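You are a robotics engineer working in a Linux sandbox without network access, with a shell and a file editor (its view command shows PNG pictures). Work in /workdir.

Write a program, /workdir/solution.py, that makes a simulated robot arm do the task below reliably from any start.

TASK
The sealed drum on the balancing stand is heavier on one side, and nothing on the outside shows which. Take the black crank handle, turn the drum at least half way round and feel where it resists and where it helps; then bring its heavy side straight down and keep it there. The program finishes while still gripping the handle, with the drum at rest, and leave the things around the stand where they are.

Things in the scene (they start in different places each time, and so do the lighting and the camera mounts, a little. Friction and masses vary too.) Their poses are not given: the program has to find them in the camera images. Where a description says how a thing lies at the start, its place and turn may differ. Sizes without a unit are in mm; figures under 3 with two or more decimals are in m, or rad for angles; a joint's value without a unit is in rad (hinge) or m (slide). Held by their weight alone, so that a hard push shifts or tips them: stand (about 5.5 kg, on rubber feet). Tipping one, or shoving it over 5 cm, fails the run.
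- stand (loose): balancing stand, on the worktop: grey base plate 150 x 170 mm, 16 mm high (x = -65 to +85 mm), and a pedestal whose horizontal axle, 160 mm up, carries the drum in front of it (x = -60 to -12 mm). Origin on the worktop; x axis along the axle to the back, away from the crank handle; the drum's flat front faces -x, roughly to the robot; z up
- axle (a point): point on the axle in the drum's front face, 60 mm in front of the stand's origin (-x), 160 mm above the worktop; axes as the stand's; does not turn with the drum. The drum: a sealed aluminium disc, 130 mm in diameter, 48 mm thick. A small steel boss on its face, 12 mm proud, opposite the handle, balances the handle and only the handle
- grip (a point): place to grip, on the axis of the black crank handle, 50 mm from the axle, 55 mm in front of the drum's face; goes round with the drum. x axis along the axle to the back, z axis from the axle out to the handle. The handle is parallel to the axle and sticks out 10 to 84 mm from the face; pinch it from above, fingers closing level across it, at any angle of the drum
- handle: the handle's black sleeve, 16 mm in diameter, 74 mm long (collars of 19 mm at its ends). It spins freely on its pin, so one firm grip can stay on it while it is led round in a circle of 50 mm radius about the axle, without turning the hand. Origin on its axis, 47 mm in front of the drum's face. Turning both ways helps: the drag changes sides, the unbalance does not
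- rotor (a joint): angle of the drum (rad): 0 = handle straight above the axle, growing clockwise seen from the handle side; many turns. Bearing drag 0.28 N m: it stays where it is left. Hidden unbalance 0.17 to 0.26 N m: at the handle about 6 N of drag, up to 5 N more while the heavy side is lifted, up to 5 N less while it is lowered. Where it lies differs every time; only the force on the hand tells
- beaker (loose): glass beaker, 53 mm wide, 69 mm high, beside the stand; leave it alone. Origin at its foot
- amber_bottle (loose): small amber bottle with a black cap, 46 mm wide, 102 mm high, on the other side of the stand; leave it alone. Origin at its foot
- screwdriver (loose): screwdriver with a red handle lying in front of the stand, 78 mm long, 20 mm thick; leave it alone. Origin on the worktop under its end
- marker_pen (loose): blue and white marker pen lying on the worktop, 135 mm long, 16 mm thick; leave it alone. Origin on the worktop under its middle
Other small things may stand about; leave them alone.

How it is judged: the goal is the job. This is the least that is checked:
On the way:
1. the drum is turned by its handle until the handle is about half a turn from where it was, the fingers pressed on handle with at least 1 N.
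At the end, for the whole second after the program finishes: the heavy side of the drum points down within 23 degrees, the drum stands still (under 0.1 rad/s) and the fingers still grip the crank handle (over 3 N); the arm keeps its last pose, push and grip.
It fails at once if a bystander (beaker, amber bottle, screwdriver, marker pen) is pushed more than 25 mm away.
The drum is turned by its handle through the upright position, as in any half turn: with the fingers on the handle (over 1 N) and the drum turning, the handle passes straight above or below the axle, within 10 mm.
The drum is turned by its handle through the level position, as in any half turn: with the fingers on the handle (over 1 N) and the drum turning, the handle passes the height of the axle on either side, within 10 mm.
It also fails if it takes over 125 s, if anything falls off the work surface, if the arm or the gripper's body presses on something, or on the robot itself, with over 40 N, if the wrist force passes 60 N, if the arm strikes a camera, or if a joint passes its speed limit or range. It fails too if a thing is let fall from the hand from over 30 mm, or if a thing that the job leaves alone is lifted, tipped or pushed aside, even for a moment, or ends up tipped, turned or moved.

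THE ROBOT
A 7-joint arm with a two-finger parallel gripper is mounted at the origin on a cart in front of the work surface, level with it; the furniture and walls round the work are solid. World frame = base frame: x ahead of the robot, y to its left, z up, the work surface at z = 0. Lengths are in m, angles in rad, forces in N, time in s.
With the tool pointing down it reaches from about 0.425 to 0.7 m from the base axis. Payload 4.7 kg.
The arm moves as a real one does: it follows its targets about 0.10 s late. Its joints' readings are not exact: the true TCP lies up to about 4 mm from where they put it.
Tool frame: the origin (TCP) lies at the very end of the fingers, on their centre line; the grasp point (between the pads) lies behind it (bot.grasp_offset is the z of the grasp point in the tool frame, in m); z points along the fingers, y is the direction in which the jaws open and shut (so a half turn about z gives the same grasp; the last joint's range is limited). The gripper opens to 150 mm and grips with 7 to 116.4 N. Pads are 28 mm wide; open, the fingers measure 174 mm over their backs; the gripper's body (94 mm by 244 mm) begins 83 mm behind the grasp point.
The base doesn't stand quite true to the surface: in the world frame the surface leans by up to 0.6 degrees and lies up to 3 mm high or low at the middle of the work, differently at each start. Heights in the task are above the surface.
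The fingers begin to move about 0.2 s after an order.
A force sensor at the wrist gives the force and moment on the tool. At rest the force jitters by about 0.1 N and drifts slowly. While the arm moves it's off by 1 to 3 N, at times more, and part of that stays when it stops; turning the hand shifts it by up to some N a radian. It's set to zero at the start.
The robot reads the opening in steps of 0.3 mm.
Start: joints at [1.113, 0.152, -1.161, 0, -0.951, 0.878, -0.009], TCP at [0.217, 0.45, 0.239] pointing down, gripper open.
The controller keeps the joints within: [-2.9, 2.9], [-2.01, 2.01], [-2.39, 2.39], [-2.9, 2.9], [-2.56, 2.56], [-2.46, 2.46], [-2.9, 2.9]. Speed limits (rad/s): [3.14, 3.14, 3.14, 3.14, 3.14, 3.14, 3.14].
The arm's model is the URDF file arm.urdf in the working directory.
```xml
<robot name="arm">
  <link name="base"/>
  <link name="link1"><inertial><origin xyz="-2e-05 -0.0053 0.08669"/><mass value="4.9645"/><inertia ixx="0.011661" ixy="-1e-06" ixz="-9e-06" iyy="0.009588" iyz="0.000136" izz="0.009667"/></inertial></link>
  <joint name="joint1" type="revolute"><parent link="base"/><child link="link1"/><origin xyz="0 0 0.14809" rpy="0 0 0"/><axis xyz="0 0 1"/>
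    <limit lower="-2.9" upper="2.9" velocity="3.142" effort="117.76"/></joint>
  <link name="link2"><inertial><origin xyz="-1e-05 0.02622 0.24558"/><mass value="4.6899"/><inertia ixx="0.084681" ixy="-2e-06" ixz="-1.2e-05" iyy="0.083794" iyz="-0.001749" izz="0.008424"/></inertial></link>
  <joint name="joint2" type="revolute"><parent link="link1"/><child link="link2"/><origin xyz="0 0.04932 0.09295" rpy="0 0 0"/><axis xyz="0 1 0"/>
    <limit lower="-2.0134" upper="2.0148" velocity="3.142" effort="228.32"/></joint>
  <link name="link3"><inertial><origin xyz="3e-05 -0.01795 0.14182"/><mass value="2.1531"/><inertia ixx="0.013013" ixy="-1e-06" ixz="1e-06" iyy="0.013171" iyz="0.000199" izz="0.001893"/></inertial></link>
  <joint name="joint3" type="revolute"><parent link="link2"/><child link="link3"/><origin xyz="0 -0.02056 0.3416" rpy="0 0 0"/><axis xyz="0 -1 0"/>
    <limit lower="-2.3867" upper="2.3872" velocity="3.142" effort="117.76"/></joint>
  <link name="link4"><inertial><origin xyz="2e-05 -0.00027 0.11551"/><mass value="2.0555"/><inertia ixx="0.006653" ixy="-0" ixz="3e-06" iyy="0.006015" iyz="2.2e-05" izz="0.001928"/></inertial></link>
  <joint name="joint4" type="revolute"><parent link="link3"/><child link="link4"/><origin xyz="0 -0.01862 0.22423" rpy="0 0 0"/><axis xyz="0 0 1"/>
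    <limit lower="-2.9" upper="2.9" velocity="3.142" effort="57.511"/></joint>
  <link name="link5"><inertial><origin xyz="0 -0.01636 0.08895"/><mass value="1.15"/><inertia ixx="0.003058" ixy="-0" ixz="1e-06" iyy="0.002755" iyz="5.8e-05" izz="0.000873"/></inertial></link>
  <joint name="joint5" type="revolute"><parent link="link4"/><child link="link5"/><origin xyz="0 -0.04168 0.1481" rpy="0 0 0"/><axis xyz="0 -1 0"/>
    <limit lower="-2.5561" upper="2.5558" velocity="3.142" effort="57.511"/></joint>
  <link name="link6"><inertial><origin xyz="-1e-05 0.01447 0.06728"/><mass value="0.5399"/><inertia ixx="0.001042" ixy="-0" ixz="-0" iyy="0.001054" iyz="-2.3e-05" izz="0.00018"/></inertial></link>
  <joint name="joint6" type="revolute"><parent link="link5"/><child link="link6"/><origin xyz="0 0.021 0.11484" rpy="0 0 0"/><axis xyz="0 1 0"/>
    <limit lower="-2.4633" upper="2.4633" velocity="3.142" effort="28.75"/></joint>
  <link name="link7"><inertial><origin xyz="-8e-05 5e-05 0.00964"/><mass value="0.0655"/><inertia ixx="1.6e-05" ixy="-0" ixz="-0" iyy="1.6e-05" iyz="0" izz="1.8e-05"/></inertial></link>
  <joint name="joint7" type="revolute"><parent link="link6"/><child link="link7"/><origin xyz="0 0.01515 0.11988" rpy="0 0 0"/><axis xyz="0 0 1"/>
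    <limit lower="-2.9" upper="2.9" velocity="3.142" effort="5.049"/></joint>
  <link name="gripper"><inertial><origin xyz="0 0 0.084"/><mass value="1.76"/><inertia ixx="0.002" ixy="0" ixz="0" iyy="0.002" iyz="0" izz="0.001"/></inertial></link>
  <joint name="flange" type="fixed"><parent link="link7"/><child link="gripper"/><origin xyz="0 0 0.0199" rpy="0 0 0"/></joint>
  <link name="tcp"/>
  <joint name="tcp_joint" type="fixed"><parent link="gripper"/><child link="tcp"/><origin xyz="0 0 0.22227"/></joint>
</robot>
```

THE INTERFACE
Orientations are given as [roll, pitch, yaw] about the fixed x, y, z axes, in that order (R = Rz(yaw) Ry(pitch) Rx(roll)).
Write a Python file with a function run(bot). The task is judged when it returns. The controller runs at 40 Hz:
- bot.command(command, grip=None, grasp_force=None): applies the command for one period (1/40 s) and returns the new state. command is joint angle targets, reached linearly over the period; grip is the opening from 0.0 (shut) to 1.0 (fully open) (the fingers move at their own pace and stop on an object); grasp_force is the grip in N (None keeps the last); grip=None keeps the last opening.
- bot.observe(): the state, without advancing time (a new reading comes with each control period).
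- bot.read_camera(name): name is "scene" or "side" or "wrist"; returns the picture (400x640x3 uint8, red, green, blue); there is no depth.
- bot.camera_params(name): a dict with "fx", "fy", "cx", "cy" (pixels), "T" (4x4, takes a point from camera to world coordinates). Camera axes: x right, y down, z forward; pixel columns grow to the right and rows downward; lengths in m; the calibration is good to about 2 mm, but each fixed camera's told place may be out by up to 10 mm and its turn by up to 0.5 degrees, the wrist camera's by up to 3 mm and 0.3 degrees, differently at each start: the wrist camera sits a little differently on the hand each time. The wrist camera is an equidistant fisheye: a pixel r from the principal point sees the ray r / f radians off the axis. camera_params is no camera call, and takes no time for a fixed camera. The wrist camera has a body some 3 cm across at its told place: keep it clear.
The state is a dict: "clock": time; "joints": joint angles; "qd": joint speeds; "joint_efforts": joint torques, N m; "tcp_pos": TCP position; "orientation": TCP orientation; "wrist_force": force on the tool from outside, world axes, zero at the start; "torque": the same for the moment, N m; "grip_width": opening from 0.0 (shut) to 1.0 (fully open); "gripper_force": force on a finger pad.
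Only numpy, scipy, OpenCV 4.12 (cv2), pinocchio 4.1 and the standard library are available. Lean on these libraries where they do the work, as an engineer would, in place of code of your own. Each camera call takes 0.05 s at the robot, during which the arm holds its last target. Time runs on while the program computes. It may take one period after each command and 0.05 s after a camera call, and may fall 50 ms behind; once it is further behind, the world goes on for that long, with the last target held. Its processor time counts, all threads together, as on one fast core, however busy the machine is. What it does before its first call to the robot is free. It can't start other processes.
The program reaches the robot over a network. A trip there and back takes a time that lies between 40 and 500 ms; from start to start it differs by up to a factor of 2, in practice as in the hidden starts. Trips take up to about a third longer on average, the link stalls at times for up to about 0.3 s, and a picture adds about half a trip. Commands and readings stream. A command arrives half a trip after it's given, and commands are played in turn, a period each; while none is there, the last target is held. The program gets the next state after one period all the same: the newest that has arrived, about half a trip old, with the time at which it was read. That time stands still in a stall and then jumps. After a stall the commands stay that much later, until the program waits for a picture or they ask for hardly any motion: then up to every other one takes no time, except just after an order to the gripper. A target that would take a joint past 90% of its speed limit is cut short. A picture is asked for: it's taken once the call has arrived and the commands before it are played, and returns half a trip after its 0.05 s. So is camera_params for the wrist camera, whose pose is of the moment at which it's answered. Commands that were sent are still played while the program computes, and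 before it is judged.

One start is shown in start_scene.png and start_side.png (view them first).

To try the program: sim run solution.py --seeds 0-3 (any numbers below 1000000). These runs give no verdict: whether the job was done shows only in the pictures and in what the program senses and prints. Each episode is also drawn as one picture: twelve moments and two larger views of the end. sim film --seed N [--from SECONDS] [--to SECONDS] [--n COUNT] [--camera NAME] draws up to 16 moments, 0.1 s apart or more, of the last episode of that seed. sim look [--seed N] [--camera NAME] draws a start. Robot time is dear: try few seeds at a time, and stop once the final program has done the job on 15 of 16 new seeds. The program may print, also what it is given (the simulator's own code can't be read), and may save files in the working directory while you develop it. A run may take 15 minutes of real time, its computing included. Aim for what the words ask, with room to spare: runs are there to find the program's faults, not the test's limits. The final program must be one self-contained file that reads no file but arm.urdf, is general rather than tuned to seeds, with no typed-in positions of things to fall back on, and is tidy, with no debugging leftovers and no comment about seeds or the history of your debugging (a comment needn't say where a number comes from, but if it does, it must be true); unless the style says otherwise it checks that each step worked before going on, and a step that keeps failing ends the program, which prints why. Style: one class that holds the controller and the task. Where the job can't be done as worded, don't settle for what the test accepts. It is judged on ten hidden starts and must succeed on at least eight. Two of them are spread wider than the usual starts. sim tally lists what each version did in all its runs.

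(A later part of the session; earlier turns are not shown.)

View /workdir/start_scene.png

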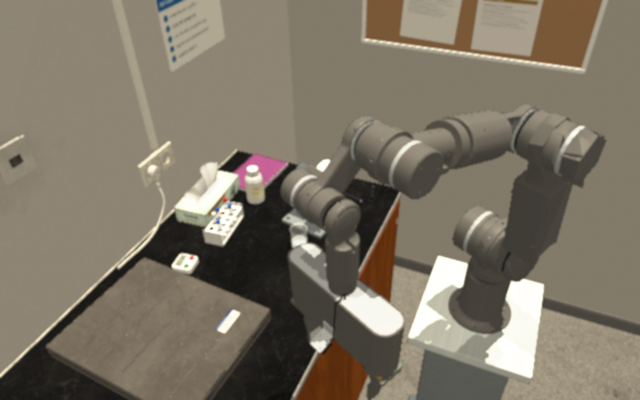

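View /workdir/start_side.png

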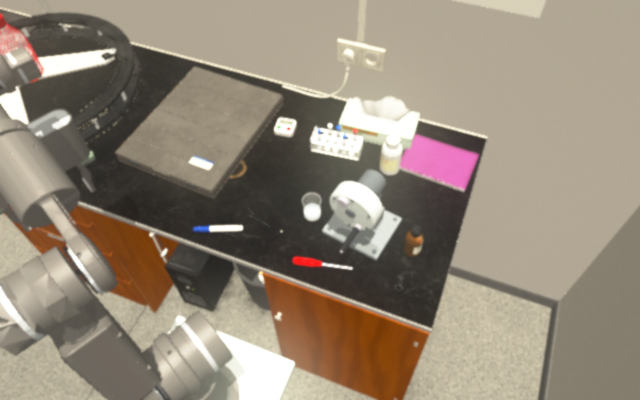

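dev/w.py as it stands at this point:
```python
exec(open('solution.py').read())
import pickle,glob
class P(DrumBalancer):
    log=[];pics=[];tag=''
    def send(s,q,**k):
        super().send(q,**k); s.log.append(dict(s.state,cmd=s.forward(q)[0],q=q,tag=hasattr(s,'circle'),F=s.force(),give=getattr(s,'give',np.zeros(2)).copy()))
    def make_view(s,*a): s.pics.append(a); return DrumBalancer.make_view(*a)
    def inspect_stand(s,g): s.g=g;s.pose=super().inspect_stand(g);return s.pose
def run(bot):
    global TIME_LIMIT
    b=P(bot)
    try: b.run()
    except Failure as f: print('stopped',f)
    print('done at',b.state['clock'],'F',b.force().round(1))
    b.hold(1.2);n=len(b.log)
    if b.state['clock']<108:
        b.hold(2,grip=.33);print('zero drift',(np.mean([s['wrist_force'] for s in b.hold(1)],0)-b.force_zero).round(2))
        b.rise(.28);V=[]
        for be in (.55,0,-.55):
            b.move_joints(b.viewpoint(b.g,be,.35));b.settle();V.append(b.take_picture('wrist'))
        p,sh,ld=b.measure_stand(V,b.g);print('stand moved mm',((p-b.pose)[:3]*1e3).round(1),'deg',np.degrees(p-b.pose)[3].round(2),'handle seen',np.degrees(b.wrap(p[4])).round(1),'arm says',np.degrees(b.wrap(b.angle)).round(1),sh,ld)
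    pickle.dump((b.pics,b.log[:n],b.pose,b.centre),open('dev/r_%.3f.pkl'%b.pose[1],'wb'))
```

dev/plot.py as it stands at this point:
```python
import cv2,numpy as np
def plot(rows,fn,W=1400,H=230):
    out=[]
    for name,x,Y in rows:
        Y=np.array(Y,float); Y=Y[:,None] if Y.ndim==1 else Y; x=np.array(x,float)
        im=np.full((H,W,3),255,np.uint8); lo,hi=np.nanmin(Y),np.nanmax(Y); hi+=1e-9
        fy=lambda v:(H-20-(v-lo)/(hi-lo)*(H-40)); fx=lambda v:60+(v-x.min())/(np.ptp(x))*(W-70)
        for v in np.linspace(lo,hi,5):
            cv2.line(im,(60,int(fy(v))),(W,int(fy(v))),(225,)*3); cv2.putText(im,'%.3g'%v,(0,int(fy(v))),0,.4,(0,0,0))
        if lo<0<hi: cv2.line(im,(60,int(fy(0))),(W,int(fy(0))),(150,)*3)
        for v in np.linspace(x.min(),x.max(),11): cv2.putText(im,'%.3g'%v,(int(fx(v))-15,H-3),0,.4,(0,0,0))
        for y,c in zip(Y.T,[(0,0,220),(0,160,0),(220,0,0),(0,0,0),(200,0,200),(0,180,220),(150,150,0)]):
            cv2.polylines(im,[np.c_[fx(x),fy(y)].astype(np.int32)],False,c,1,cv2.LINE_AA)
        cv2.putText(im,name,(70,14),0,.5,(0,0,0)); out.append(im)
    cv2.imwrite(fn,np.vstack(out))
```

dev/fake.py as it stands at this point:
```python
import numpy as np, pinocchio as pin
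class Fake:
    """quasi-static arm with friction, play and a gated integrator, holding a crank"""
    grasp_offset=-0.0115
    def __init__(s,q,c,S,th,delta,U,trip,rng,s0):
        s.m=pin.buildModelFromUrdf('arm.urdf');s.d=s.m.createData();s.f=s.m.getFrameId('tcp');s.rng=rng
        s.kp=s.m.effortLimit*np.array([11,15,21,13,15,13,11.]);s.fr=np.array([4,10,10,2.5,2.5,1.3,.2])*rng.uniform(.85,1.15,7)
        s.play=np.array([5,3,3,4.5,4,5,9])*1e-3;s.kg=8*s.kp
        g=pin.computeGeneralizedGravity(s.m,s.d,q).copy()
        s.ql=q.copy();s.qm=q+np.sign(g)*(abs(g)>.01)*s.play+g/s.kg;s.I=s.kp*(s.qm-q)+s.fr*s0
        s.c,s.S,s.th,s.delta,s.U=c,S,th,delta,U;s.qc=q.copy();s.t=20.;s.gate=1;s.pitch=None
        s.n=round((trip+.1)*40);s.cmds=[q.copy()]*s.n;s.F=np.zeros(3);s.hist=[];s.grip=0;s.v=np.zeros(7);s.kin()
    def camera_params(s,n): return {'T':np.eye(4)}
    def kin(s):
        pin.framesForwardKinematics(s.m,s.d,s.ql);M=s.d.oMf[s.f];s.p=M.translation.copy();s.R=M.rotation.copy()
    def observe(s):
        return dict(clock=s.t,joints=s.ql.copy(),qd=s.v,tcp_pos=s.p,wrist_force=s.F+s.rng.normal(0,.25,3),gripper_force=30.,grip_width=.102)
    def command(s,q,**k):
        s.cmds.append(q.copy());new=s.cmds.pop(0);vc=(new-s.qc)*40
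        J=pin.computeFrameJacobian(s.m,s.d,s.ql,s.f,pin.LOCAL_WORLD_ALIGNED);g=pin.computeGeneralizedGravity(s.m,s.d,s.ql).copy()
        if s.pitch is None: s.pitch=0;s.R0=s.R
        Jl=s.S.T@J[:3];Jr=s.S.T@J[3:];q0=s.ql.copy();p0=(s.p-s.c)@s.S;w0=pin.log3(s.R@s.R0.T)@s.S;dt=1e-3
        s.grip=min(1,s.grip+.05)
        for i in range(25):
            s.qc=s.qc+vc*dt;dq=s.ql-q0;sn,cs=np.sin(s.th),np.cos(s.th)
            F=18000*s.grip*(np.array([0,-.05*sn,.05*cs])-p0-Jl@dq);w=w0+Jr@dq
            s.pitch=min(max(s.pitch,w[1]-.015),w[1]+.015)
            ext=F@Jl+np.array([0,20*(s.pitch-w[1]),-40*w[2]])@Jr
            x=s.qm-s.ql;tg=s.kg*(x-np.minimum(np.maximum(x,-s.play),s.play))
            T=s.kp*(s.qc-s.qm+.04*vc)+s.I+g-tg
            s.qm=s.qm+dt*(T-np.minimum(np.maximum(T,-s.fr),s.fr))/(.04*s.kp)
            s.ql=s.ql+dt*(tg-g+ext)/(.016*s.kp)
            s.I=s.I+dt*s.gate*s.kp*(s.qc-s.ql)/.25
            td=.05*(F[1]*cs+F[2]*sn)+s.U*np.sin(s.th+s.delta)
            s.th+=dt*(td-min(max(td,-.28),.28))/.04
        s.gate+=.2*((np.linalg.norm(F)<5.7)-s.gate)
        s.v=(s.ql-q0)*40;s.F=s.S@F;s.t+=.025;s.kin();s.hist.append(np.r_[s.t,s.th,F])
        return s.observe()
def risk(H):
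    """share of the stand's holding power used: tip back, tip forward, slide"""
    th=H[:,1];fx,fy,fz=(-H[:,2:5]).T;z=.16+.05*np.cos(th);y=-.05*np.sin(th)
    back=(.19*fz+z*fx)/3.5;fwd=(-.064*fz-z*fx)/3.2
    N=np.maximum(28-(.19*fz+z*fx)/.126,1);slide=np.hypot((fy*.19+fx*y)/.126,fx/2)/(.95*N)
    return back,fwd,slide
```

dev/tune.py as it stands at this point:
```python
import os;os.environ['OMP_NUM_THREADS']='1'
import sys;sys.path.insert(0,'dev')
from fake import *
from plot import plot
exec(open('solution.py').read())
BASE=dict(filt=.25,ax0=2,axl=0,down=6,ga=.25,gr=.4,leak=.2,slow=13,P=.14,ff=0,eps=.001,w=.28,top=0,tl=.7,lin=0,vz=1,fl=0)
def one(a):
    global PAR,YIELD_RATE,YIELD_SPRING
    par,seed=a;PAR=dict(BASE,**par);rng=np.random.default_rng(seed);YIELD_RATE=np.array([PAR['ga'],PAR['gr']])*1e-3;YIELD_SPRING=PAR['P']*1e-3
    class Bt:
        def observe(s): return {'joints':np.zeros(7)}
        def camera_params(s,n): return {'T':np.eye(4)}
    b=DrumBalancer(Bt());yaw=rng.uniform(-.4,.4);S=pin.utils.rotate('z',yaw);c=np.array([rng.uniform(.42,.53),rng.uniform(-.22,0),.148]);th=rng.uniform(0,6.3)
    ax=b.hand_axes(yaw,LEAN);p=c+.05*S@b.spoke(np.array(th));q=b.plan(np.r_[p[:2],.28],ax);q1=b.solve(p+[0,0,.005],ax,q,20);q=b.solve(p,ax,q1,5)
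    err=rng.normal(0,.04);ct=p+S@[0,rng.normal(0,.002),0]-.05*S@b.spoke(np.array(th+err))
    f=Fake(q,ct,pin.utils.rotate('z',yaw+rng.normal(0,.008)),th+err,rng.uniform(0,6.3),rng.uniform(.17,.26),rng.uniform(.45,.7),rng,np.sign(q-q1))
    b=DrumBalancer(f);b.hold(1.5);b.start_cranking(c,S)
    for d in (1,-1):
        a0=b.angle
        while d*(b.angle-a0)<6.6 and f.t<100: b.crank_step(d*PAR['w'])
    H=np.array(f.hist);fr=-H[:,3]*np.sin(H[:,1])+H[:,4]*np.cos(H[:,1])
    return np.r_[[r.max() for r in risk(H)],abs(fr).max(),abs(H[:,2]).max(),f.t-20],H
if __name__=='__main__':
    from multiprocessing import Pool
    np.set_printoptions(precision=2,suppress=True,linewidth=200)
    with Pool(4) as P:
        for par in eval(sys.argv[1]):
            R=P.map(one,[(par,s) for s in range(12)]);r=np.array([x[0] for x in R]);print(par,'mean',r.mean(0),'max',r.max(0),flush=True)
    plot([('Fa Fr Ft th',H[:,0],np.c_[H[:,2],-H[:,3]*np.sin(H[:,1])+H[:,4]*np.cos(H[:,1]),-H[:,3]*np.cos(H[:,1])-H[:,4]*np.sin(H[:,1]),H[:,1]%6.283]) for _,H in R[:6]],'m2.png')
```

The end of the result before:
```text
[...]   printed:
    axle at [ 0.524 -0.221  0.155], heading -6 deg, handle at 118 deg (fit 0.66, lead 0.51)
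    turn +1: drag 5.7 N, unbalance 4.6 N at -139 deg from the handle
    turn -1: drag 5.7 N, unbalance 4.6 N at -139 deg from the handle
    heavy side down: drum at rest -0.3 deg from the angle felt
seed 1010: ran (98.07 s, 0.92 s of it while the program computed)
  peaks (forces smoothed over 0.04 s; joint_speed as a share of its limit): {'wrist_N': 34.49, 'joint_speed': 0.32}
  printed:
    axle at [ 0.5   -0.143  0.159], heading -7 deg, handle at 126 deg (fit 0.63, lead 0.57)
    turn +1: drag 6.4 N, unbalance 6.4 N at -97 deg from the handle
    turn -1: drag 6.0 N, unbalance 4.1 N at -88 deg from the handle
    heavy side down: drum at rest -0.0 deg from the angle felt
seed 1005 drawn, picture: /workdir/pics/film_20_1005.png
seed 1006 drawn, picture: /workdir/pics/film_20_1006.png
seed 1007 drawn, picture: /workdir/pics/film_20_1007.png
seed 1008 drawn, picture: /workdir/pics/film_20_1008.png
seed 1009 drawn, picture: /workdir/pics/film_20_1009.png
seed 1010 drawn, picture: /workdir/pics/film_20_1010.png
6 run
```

```bash
cd /workdir; sim film --seed 1008 --from 36 --to 42.2 --n 8 --camera wrist;  sim film --seed 1008 --from 24 --to 42.2 --n 8 --camera scene; sim run dev/w.py --seeds 1008
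```

View /workdir/pics/film_20_1008.png

```text
picture: /workdir/pics/part_0_1008.png
picture: /workdir/pics/part_1_1008.png
seed 1008: ran (58.14 s, 1.4 s of it while the program computed)
  peaks (forces smoothed over 0.04 s; joint_speed as a share of its limit): {'wrist_N': 44.27, 'joint_speed': 0.33}
  printed:
    axle at [ 0.463 -0.146  0.161], heading -2 deg, handle at 174 deg (fit 0.72, lead 0.37)
    stopped the drum does not follow the hand
    done at 40.4583 F [-5.1 27.5 28.7]
    zero drift [-4.16  5.88 -0.39]
    stand moved mm [ -1.7 -29.7   0. ] deg 11.92 handle seen -45.0 arm says 4.4 0.6845238095238095 0.5037017
seed 1008 drawn, picture: /workdir/pics/film_21_1008.png
1 run
```

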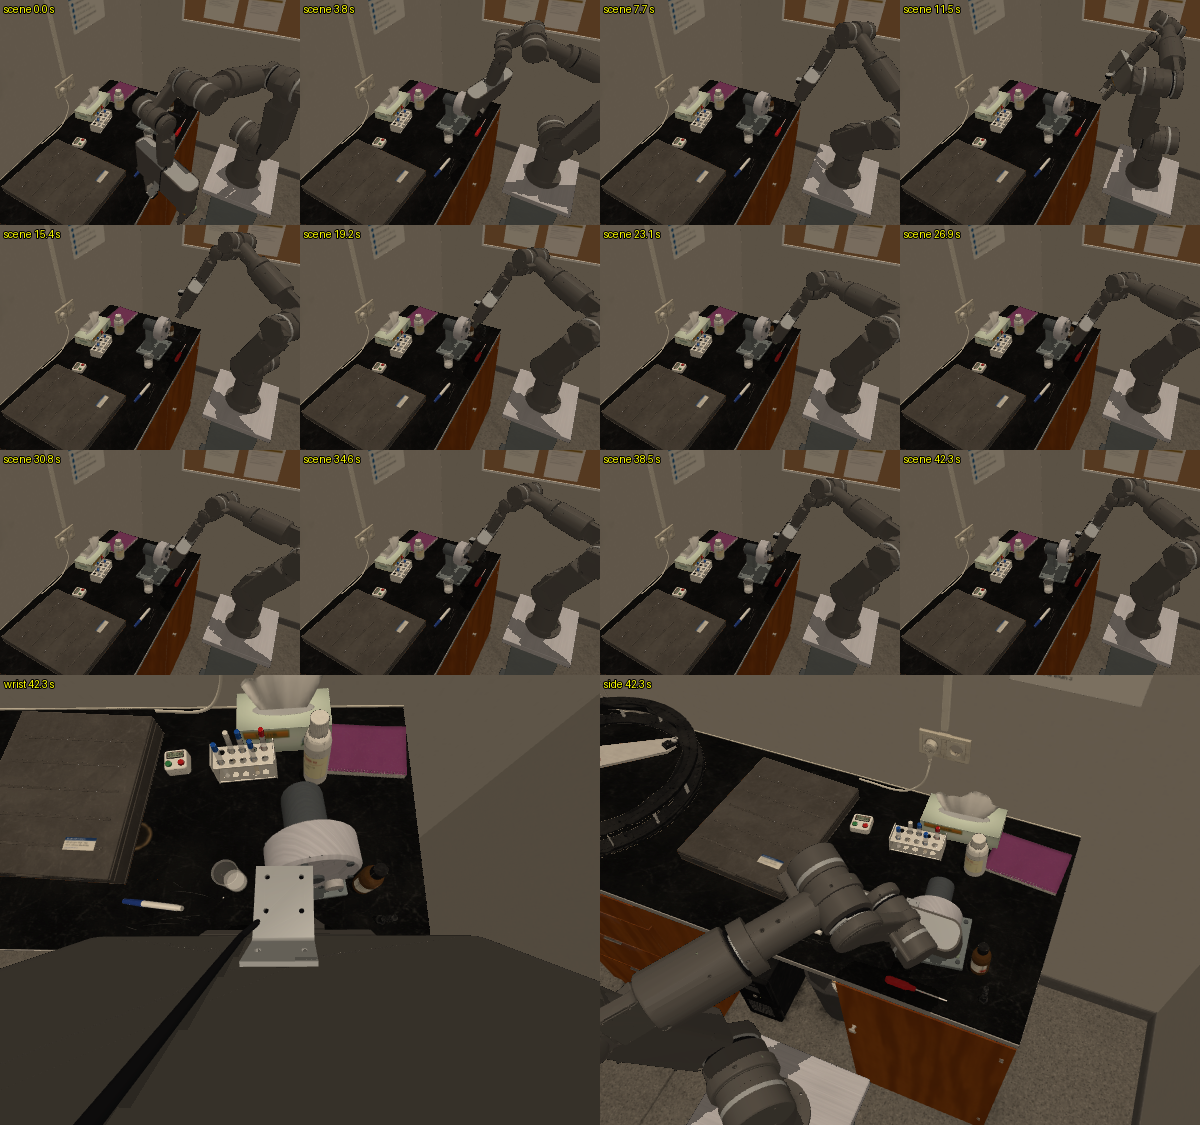

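```bash
cd /workdir; ls dev/r_*; cat > dev/t9.py <<'E'
import pickle,sys,numpy as np,pinocchio as pin
from plot import plot
from fake import risk
pics,log,pose,c=pickle.load(open(sys.argv[1],'rb'));i=[l['tag'] for l in log].index(True);M0=log[i-120]['torque'];log=log[i-120:]
G=lambda k:np.array([l[k] for l in log]);t=G('clock');S=pin.utils.rotate('z',pose[3])
def pol(P): L=(P-c)@S;return L[:,0],np.hypot(L[:,1],L[:,2]),np.unwrap(np.arctan2(-L[:,1],L[:,2]))
a,r,th=pol(G('tcp_pos'));ac,rc,thc=pol(G('cmd'));F=G('F')@S
fr=-F[:,1]*np.sin(th)+F[:,2]*np.cos(th);ft=-F[:,1]*np.cos(th)-F[:,2]*np.sin(th)
plot([('Fa Fr Ft',t,np.c_[F[:,0],fr,ft]),('F',t,F),('r meas,cmd',t,np.c_[r,rc]*1e3),('a meas,cmd',t,np.c_[a,ac]*1e3),('th',t,np.c_[th,thc]),('give',t,G('give')*1e3),('risk',t,np.array(risk(np.c_[t,th,F])).T)],'m2.png',H=200)
E
python dev/t9.py dev/r_-0.146.pkl
```

View /workdir/m2.png

```text
dev/r_-0.002.pkl
dev/r_-0.073.pkl
dev/r_-0.146.pkl
dev/r_0.057.pkl
```

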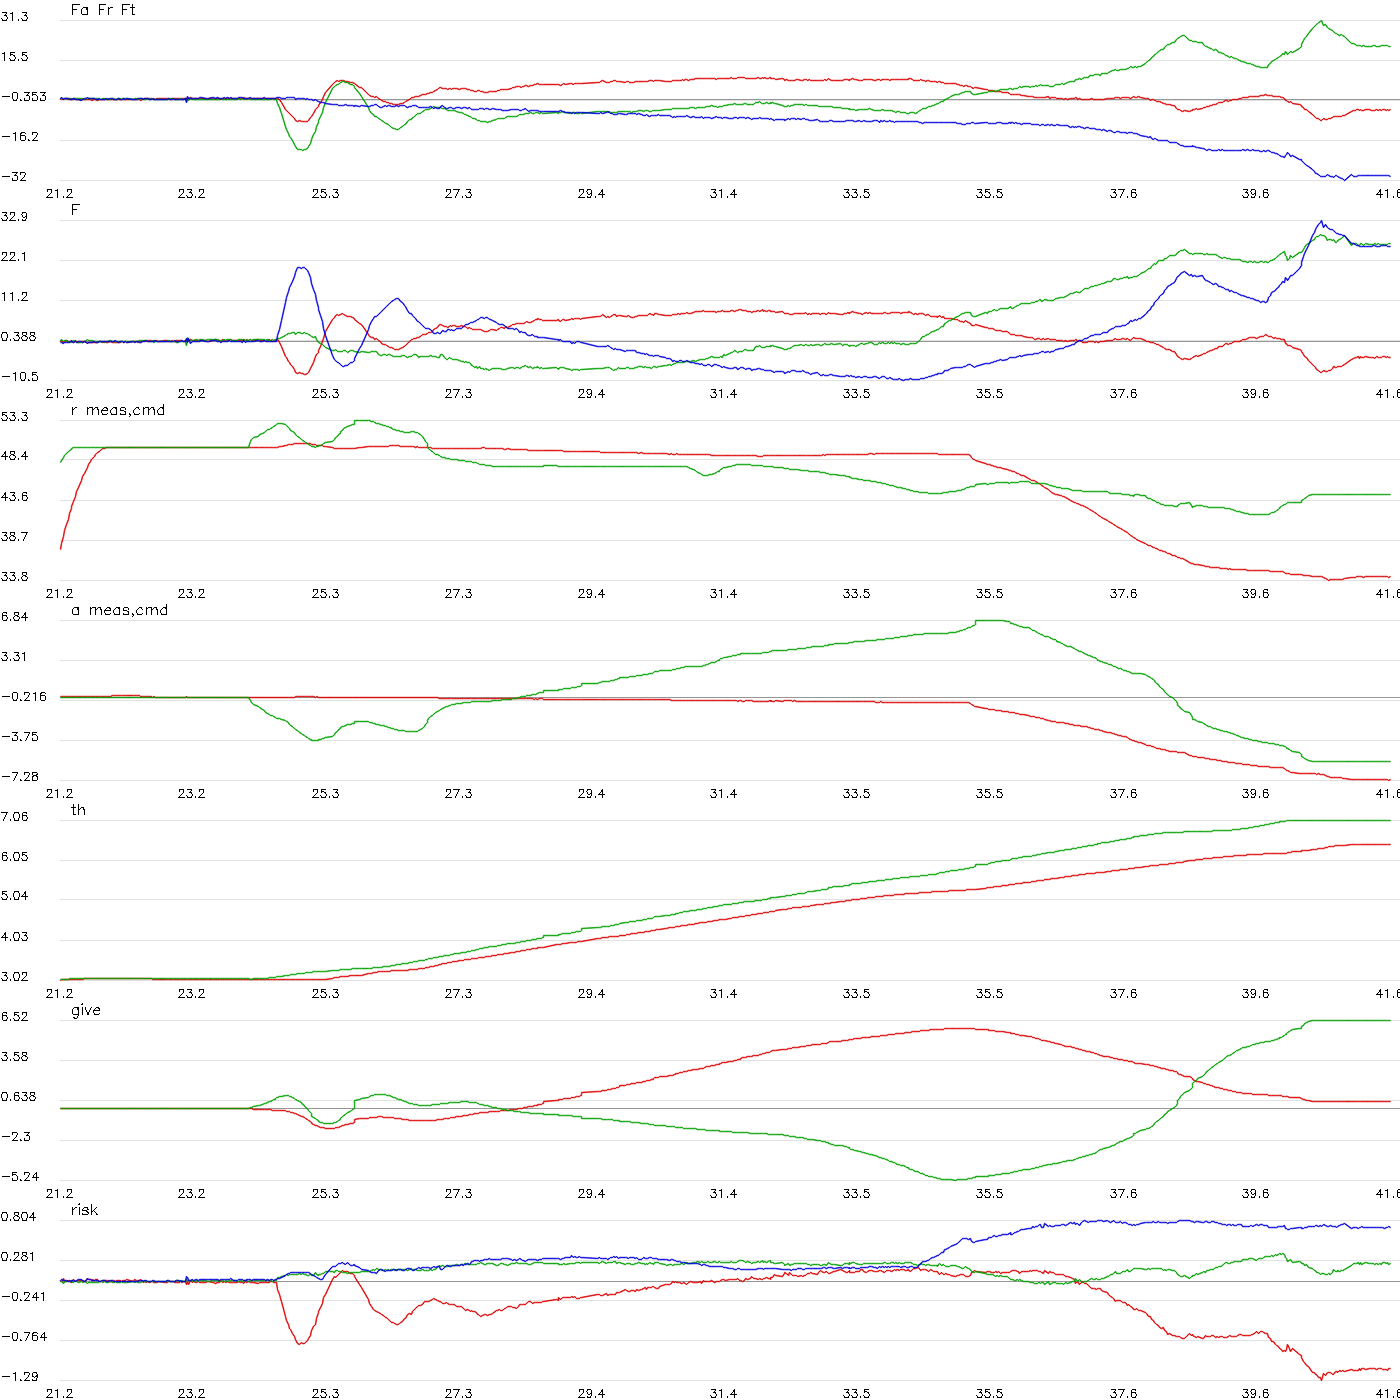

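```bash
cd /workdir; cat > dev/mu.py <<'E'
import numpy as np
FEET=np.array([[-.051,-.071],[-.051,.071],[.071,-.071],[.071,.071]])
g=np.r_[-3,-1,-.5,-.25,np.linspace(-.15,.15,31),.25,.5,1,3];COR=np.vstack([np.stack(np.meshgrid(g,g),-1).reshape(-1,2),FEET])
DIST=np.linalg.norm(COR[:,None]-FEET,axis=2)
def mu(th,F,M=None,W=54,xc=.003):
    """F, M on the tool (stand axes, about the grip) -> friction the feet need"""
    f=-F;p=np.c_[0*th-.117,-.05*np.sin(th),.16+.05*np.cos(th)];m=np.cross(p,f)-(0 if M is None else M)
    A=np.c_[np.ones(4),FEET].T
    rhs=np.c_[W-f[:,2],W*xc+m[:,1],-m[:,0]];N=rhs@np.linalg.pinv(A).T
    nl=np.array([1,-1,-1,1.]);k=N.argmin(1);N=N+np.maximum(-N.min(1),0)[:,None]*nl[k][:,None]*nl;N=np.maximum(N,0)
    mz=m[:,2:3]-(COR[:,0]*f[:,1:2]-COR[:,1]*f[:,0:1])
    return (abs(mz)/(N@DIST.T+1e-6)).max(1)
E
cat > dev/t10.py <<'E'
import pickle,sys,glob,pinocchio as pin
from plot import plot
from mu import *
from scipy.ndimage import gaussian_filter1d as gf
from scipy.spatial.transform import Rotation as Rot
np.set_printoptions(precision=2,suppress=True,linewidth=200)
rows=[]
for fn in sys.argv[1:]:
    pics,log,pose,c=pickle.load(open(fn,'rb'));i=[bool(l['tag']) for l in log].index(True);k=max(j for j in range(i+40) if log[j]['grip_width']>.3)
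    M0=np.mean([l['torque'] for l in log[k-25:k-3]],0);log=log[i:]
    G=lambda k:np.array([l[k] for l in log]);t=G('clock');S=pin.utils.rotate('z',pose[3])
    L=(G('tcp_pos')-c)@S;th=np.unwrap(np.arctan2(-L[:,1],L[:,2]));F=gf(G('F')@S,2,axis=0)
    M=gf((G('torque')-M0)@S,2,axis=0)-np.cross(.229*np.array([np.sin(.4),0,-np.cos(.4)]),F);M[:,0]=0
    rows+=[(fn+' mu, mu without moment, Mz, r/10mm',t,np.c_[np.minimum(mu(th,F,M),1),np.minimum(mu(th,F),1),M[:,2],np.clip((np.hypot(L[:,1],L[:,2])-.05)*100,-.5,.5)])]
plot(rows,'m2.png',H=230)
for th in np.radians(np.arange(-180,180,30)):
    u=np.array([0,-np.sin(th),np.cos(th)]);tt=np.array([0,-np.cos(th),-np.sin(th)])
    a,r=[x.ravel() for x in np.meshgrid(np.arange(-12,12.1,1),np.arange(-14,14.1,1))]
    F=-10.5*tt+r[:,None]*u+a[:,None]*[1,0,0];m=mu(th+0*a,F);
    from scipy.ndimage import maximum_filter
    mm=maximum_filter(m.reshape(29,25),7).ravel();i=mm.argmin();z=(a==0)&(r==0);cur=np.argmin((a-1.5)**2+(r-6*np.cos(th))**2)
    print(round(np.degrees(th)),'none',m[z],mm[z],'current %.2f %.2f'%(m[cur],mm[cur]),'best a,r',a[i],r[i],m[i].round(2),mm[i].round(2))
E
python dev/t10.py dev/r_*.pkl dev/s1.pkl dev/s2.pkl
```

View /workdir/m2.png

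```text
-180 none [0.36] [0.43] current 0.30 0.35 best a,r -2.0 -14.0 0.24 0.26
-150 none [0.37] [0.41] current 0.42 0.45 best a,r 2.0 14.0 0.15 0.24
-120 none [0.24] [0.37] current 0.34 0.46 best a,r 2.0 4.0 0.09 0.22
-90 none [0.] [0.24] current 0.03 0.26 best a,r 2.0 -1.0 0.05 0.23
-60 none [0.28] [0.46] current 0.43 0.60 best a,r 2.0 -7.0 0.05 0.22
-30 none [0.44] [0.49] current 0.50 0.53 best a,r -5.0 -14.0 0.15 0.23
0 none [0.42] [0.48] current 0.34 0.38 best a,r -4.0 14.0 0.25 0.28
30 none [0.29] [0.38] current 0.18 0.24 best a,r 1.0 14.0 0.05 0.1
60 none [0.14] [0.23] current 0.07 0.15 best a,r -1.0 7.0 0.02 0.09
90 none [0.] [0.11] current 0.02 0.12 best a,r 0.0 0.0 0.0 0.11
120 none [0.13] [0.24] current 0.07 0.17 best a,r 0.0 -6.0 0.0 0.1
150 none [0.26] [0.36] current 0.17 0.25 best a,r -1.0 -14.0 0.05 0.1
```

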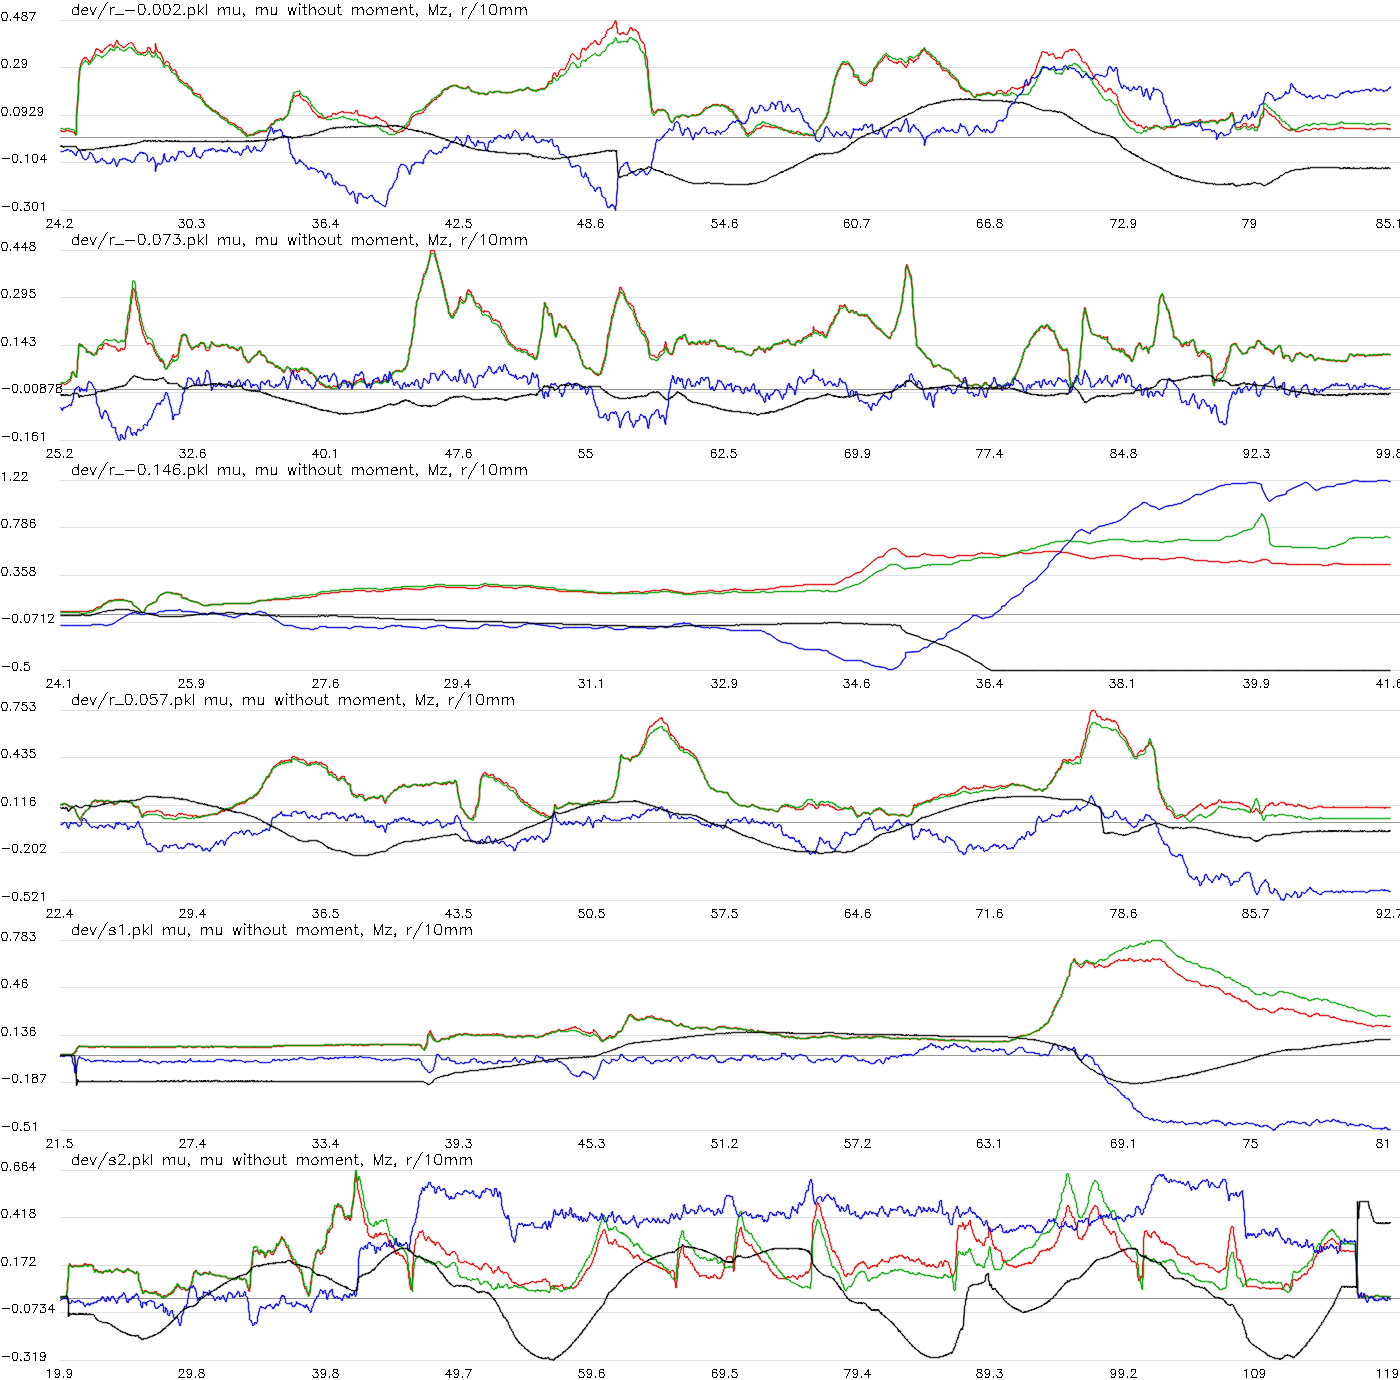

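```bash
cd /workdir; cp solution.py dev/v2.py; python - <<'E'
s=open('dev/mu.py').read()
s=s.replace("    return (abs(mz)/(N@DIST.T+1e-6)).max(1)","    r=abs(mz)/(N@DIST.T+1e-6)\n    if full: k=r[0].argmax();return r[0,k],COR[k],np.sign(mz[0,k])\n    return r.max(1)").replace("xc=.003)","xc=.003,full=False)").replace("np.linalg.pinv(A).T","PA").replace("def mu(","PA=np.linalg.pinv(np.c_[np.ones(4),FEET].T).T\ndef mu(")
open('dev/mu.py','w').write(s)
s=open('dev/fake.py').read()
s=s.replace("import numpy as np, pinocchio as pin","import numpy as np, pinocchio as pin\nfrom mu import mu")
s=s.replace("s.rng=rng","s.rng=rng;s.mu=9;s.M=np.zeros(3);s.slid=0;s.dyaw=0;s.y0=rng.normal(0,.006);k=rng.uniform(0,1);s.kc=12000+6000*k")
s=s.replace("np.array([11,15,21,13,15,13,11.])","(np.array([10,12,15,12,12,11,11.])*(1-k)+k*np.array([11,15,21,13,15,13,11.]))").replace("F=18000","F=s.kc")
s=s.replace("ext=F@Jl+np.array([0,20*(s.pitch-w[1]),-40*w[2]])@Jr","Mg=np.array([0,20*(s.pitch-w[1]),min(max(-40*(w[2]-s.dyaw+s.y0),-1.1),1.1)]);ext=F@Jl+Mg@Jr")
s=s.replace("wrist_force=s.F+","torque=s.M+np.cross(.229*s.R[:,2],s.F),wrist_force=s.F+")
s=s.replace("s.hist.append(np.r_[s.t,s.th,F])","""s.M=s.S@Mg
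        m,cor,sg=mu(np.array([s.th]),F[None],Mg[None],full=True);s.hist.append(np.r_[s.t,s.th,F,m])
        if m>s.mu:
            P=s.c+s.S@np.r_[cor+[.117,0],0];d=min(m-s.mu,.3)*.002;a=sg*d/np.linalg.norm(P-s.c);Rz=pin.utils.rotate('z',a)
            s.c=P+Rz@(s.c-P);s.S=Rz@s.S;s.dyaw+=a;s.slid+=d""")
open('dev/fake.py','w').write(s)
E
cat > dev/tune.py <<'E'
import os;os.environ['OMP_NUM_THREADS']='1'
import sys;sys.path.insert(0,'dev')
from fake import *
from plot import plot
exec(open('dev/v2.py').read())
BASE=dict(ax0=1.5,down=6,pw=1,can=0,eps=.4,look=0,ga=.27,gr=.35,la=.2,lr=.2,slow=12,Pa=.1,Pr=.1,ff=1,w=.29,axff=0,gy=0,qy=.5,qz=.5,fy=99,top=0)
class C(DrumBalancer):
    twist=0.;mz=0.
    def track_handle(self):
        x, y, z = self.handle_place() - np.r_[0, self.circle[:2]]
        moved = self.wrap(np.arctan2(-y, z) - self.angle)
        self.angle += moved
        self.felt += 0.25 * (self.force() @ self.axes - self.felt)
        self.mz+=.25*((self.state['torque']-np.cross(.229*self.hand[:,2],self.force()))[2]-self.mz)
        sin, cos = np.sin(self.angle), np.cos(self.angle)
        rows = np.array([[-sin, cos, 1, 0, 0, 0], [0, 0, 0, 1, -sin, cos]])
        gaps = np.array([np.hypot(y, z) - self.circle[2], x - rows[1] @ self.circle])
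        noise = np.eye(2) * 0.0002 ** 2 / np.clip(abs(moved), 1e-4, 0.05)
        self.circle_cov += np.diag([PAR['qy'], PAR['qz'], 0, 1, 0, 0])**2 * 0.001 ** 2 * abs(moved)
        gain = self.circle_cov @ rows.T @ np.linalg.inv(rows @ self.circle_cov @ rows.T + noise)
        self.circle += gain @ gaps
        self.circle_cov -= gain @ rows @ self.circle_cov
    def crank_step(self, speed):
        P=PAR;spoke = self.spoke(self.angle)
        ft=np.clip(self.felt@self.spoke(self.angle+np.pi/2),-11,11);a=self.angle+P['look']*self.speed;sn,cs=np.sin(a),np.cos(a)
        wanted=np.array([P['ax0'],P['down']*np.sign(cs)*abs(cs)**P['pw']-P['can']*ft*sn*cs/(sn*sn+P['eps'])])
        strain = np.array([self.felt[0], self.felt @ spoke]) - wanted
        self.give += DT * (np.array([P['ga'],P['gr']])*1e-3 * strain - np.array([P['la'],P['lr']]) * self.give)
        axial, radial = self.give + np.array([P['Pa'],P['Pr']])*1e-3 * strain
        axial-=P['axff']*1e-3*self.felt[2]
        self.twist+=DT*(P['gy']*self.mz-.1*self.twist);hand=pin.utils.rotate('z',self.twist)@self.hand
        speed *= np.clip((P['slow'] - abs(strain[1])) / 7, 0.2, 1)*np.clip((P['fy']-abs(self.felt[1]))/5,-.3,1)*(1-P['top']*np.cos(self.aim)**4)
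        self.speed += np.clip(speed - self.speed, -0.5 * DT, 0.5 * DT)
        self.aim += self.speed * DT
        spoke = self.spoke(self.aim)
        axial += self.circle[3:] @ np.r_[1, spoke[1:]]
        point = np.r_[axial, self.circle[:2]] + (self.circle[2] + radial) * spoke
        ahead = point + self.speed * DT * CRANK_RADIUS * self.spoke(self.aim + np.pi / 2)
        self.path_joints = self.solve(self.centre + self.axes @ point, hand, self.path_joints)
        rates = (self.solve(self.centre + self.axes @ ahead, hand, self.path_joints) - self.path_joints) / DT
        self.friction_lead += 0.15 * (P['ff']*JOINT_SLACK * np.tanh(rates / 0.001) - self.friction_lead)
        self.send(self.path_joints + self.friction_lead)
        self.track_handle()
def one(a):
    global PAR
    par,seed=a;PAR=dict(BASE,**par);rng=np.random.default_rng(seed)
    class Bt:
        def observe(s): return {'joints':np.zeros(7)}
        def camera_params(s,n): return {'T':np.eye(4)}
    b=DrumBalancer(Bt());yaw=rng.uniform(-.5,.4);S=pin.utils.rotate('z',yaw);c=np.array([rng.uniform(.40,.53),rng.uniform(-.22,0),.148]);th=rng.uniform(0,6.3)
    ax=b.hand_axes(yaw,LEAN);p=c+.05*S@b.spoke(np.array(th));q=b.plan(np.r_[p[:2],.28],ax);q1=b.solve(p+[0,0,.005],ax,q,20);q=b.solve(p,ax,q1,5)
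    err=rng.normal(0,.03);ct=p+S@[0,rng.normal(0,.0015),0]-.05*S@b.spoke(np.array(th+err))
    f=Fake(q,ct,pin.utils.rotate('z',yaw+rng.normal(0,.008)),th+err,seed*2.4,rng.uniform(.22,.26),rng.uniform(.3,.65),rng,np.sign(q-q1));f.mu=PAR.get('mu',9)
    b=(DrumBalancer if PAR.get('real') else C)(f);b.hold(1.5);b.start_cranking(c,S)
    try:
      for d in (1,-1):
        a0=b.angle
        while d*(b.angle-a0)<6.63 and f.t<105 and np.linalg.norm(b.felt)<35: b.crank_step(d*PAR['w'])
    except Failure: pass
    H=np.array(f.hist);rk=risk(H)
    return np.r_[min(H[:,5].max(),1.2),max(rk[0].max(),rk[1].max()),np.linalg.norm(H[:,2:5],axis=1).max(),f.t-20,f.slid*1e3],H
if __name__=='__main__':
    from multiprocessing import Pool
    np.set_printoptions(precision=2,suppress=True,linewidth=200)
    with Pool(4) as P:
        for par in eval(sys.argv[1]):
            R=P.map(one,[(par,s) for s in range(16)],1);r=np.array([x[0] for x in R]);print(par,'\n    mean',r.mean(0),'max',r.max(0),flush=True)
    plot([('Fa Fr Ft th mu*20',H[:,0],np.c_[H[:,2],-H[:,3]*np.sin(H[:,1])+H[:,4]*np.cos(H[:,1]),-H[:,3]*np.cos(H[:,1])-H[:,4]*np.sin(H[:,1]),H[:,1]%6.283,H[:,5]*20]) for _,H in R[:6]],'m2.png')
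E
time python dev/tune.py "[{},dict(mu=.48),dict(down=0),dict(can=1,down=0),dict(can=1,down=5,pw=6),dict(can=1,down=5,pw=6,look=1),dict(can=1,down=5,pw=6,ga=.5,la=.1),dict(can=1,down=5,pw=6,gy=.03),dict(can=1,down=5,pw=6,axff=.3),dict(can=1,down=5,pw=6,fy=14),dict(can=1,down=5,pw=6,fy=14,qy=4,qz=.2,mu=.48),dict(can=1,down=5,pw=6,fy=14,qy=4,qz=.2,gy=.03,ga=.5,la=.1)]"
```

```text
{} 
    mean [ 0.62  0.48 22.17 57.17  0.  ] max [ 0.81  0.77 28.14 62.33  0.  ]
{'mu': 0.48} 
    mean [ 0.52  0.51 25.26 51.26  7.07] max [ 0.61  0.8  37.85 63.35 31.74]
{'down': 0} 
    mean [ 0.71  0.6  19.27 57.03  0.  ] max [ 1.16  0.86 23.55 61.53  0.  ]
{'can': 1, 'down': 0} 
    mean [ 0.59  0.61 19.5  54.2   0.  ] max [ 0.94  0.89 23.32 56.98  0.  ]
{'can': 1, 'down': 5, 'pw': 6} 
    mean [ 0.53  0.59 20.36 54.49  0.  ] max [ 0.69  0.86 26.24 57.6   0.  ]
{'can': 1, 'down': 5, 'pw': 6, 'look': 1} 
    mean [ 0.63  0.64 23.33 54.94  0.  ] max [ 0.96  0.88 28.79 58.55  0.  ]
{'can': 1, 'down': 5, 'pw': 6, 'ga': 0.5, 'la': 0.1} 
    mean [ 0.53  0.64 20.17 54.16  0.  ] max [ 0.71  1.01 24.96 57.88  0.  ]
{'can': 1, 'down': 5, 'pw': 6, 'gy': 0.03} 
    mean [ 0.47  0.57 20.55 54.38  0.  ] max [ 0.59  0.92 25.53 57.35  0.  ]
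{'can': 1, 'down': 5, 'pw': 6, 'axff': 0.3} 
    mean [ 0.72  0.8  24.54 50.35  0.  ] max [ 1.2   1.32 41.86 57.55  0.  ]
{'can': 1, 'down': 5, 'pw': 6, 'fy': 14} 
    mean [ 0.53  0.59 20.05 55.02  0.  ] max [ 0.69  0.89 26.24 59.28  0.  ]
{'can': 1, 'down': 5, 'pw': 6, 'fy': 14, 'qy': 4, 'qz': 0.2, 'mu': 0.48} 
    mean [ 0.49  0.62 21.99 55.31  2.95] max [ 0.68  1.01 28.7  58.23 23.91]
{'can': 1, 'down': 5, 'pw': 6, 'fy': 14, 'qy': 4, 'qz': 0.2, 'gy': 0.03, 'ga': 0.5, 'la': 0.1} 
    mean [ 0.49  0.64 21.37 54.81  0.  ] max [ 0.7   0.96 26.27 57.88  0.  ]

real	3m21.907s
user	12m1.493s
sys	0m0.311s
```

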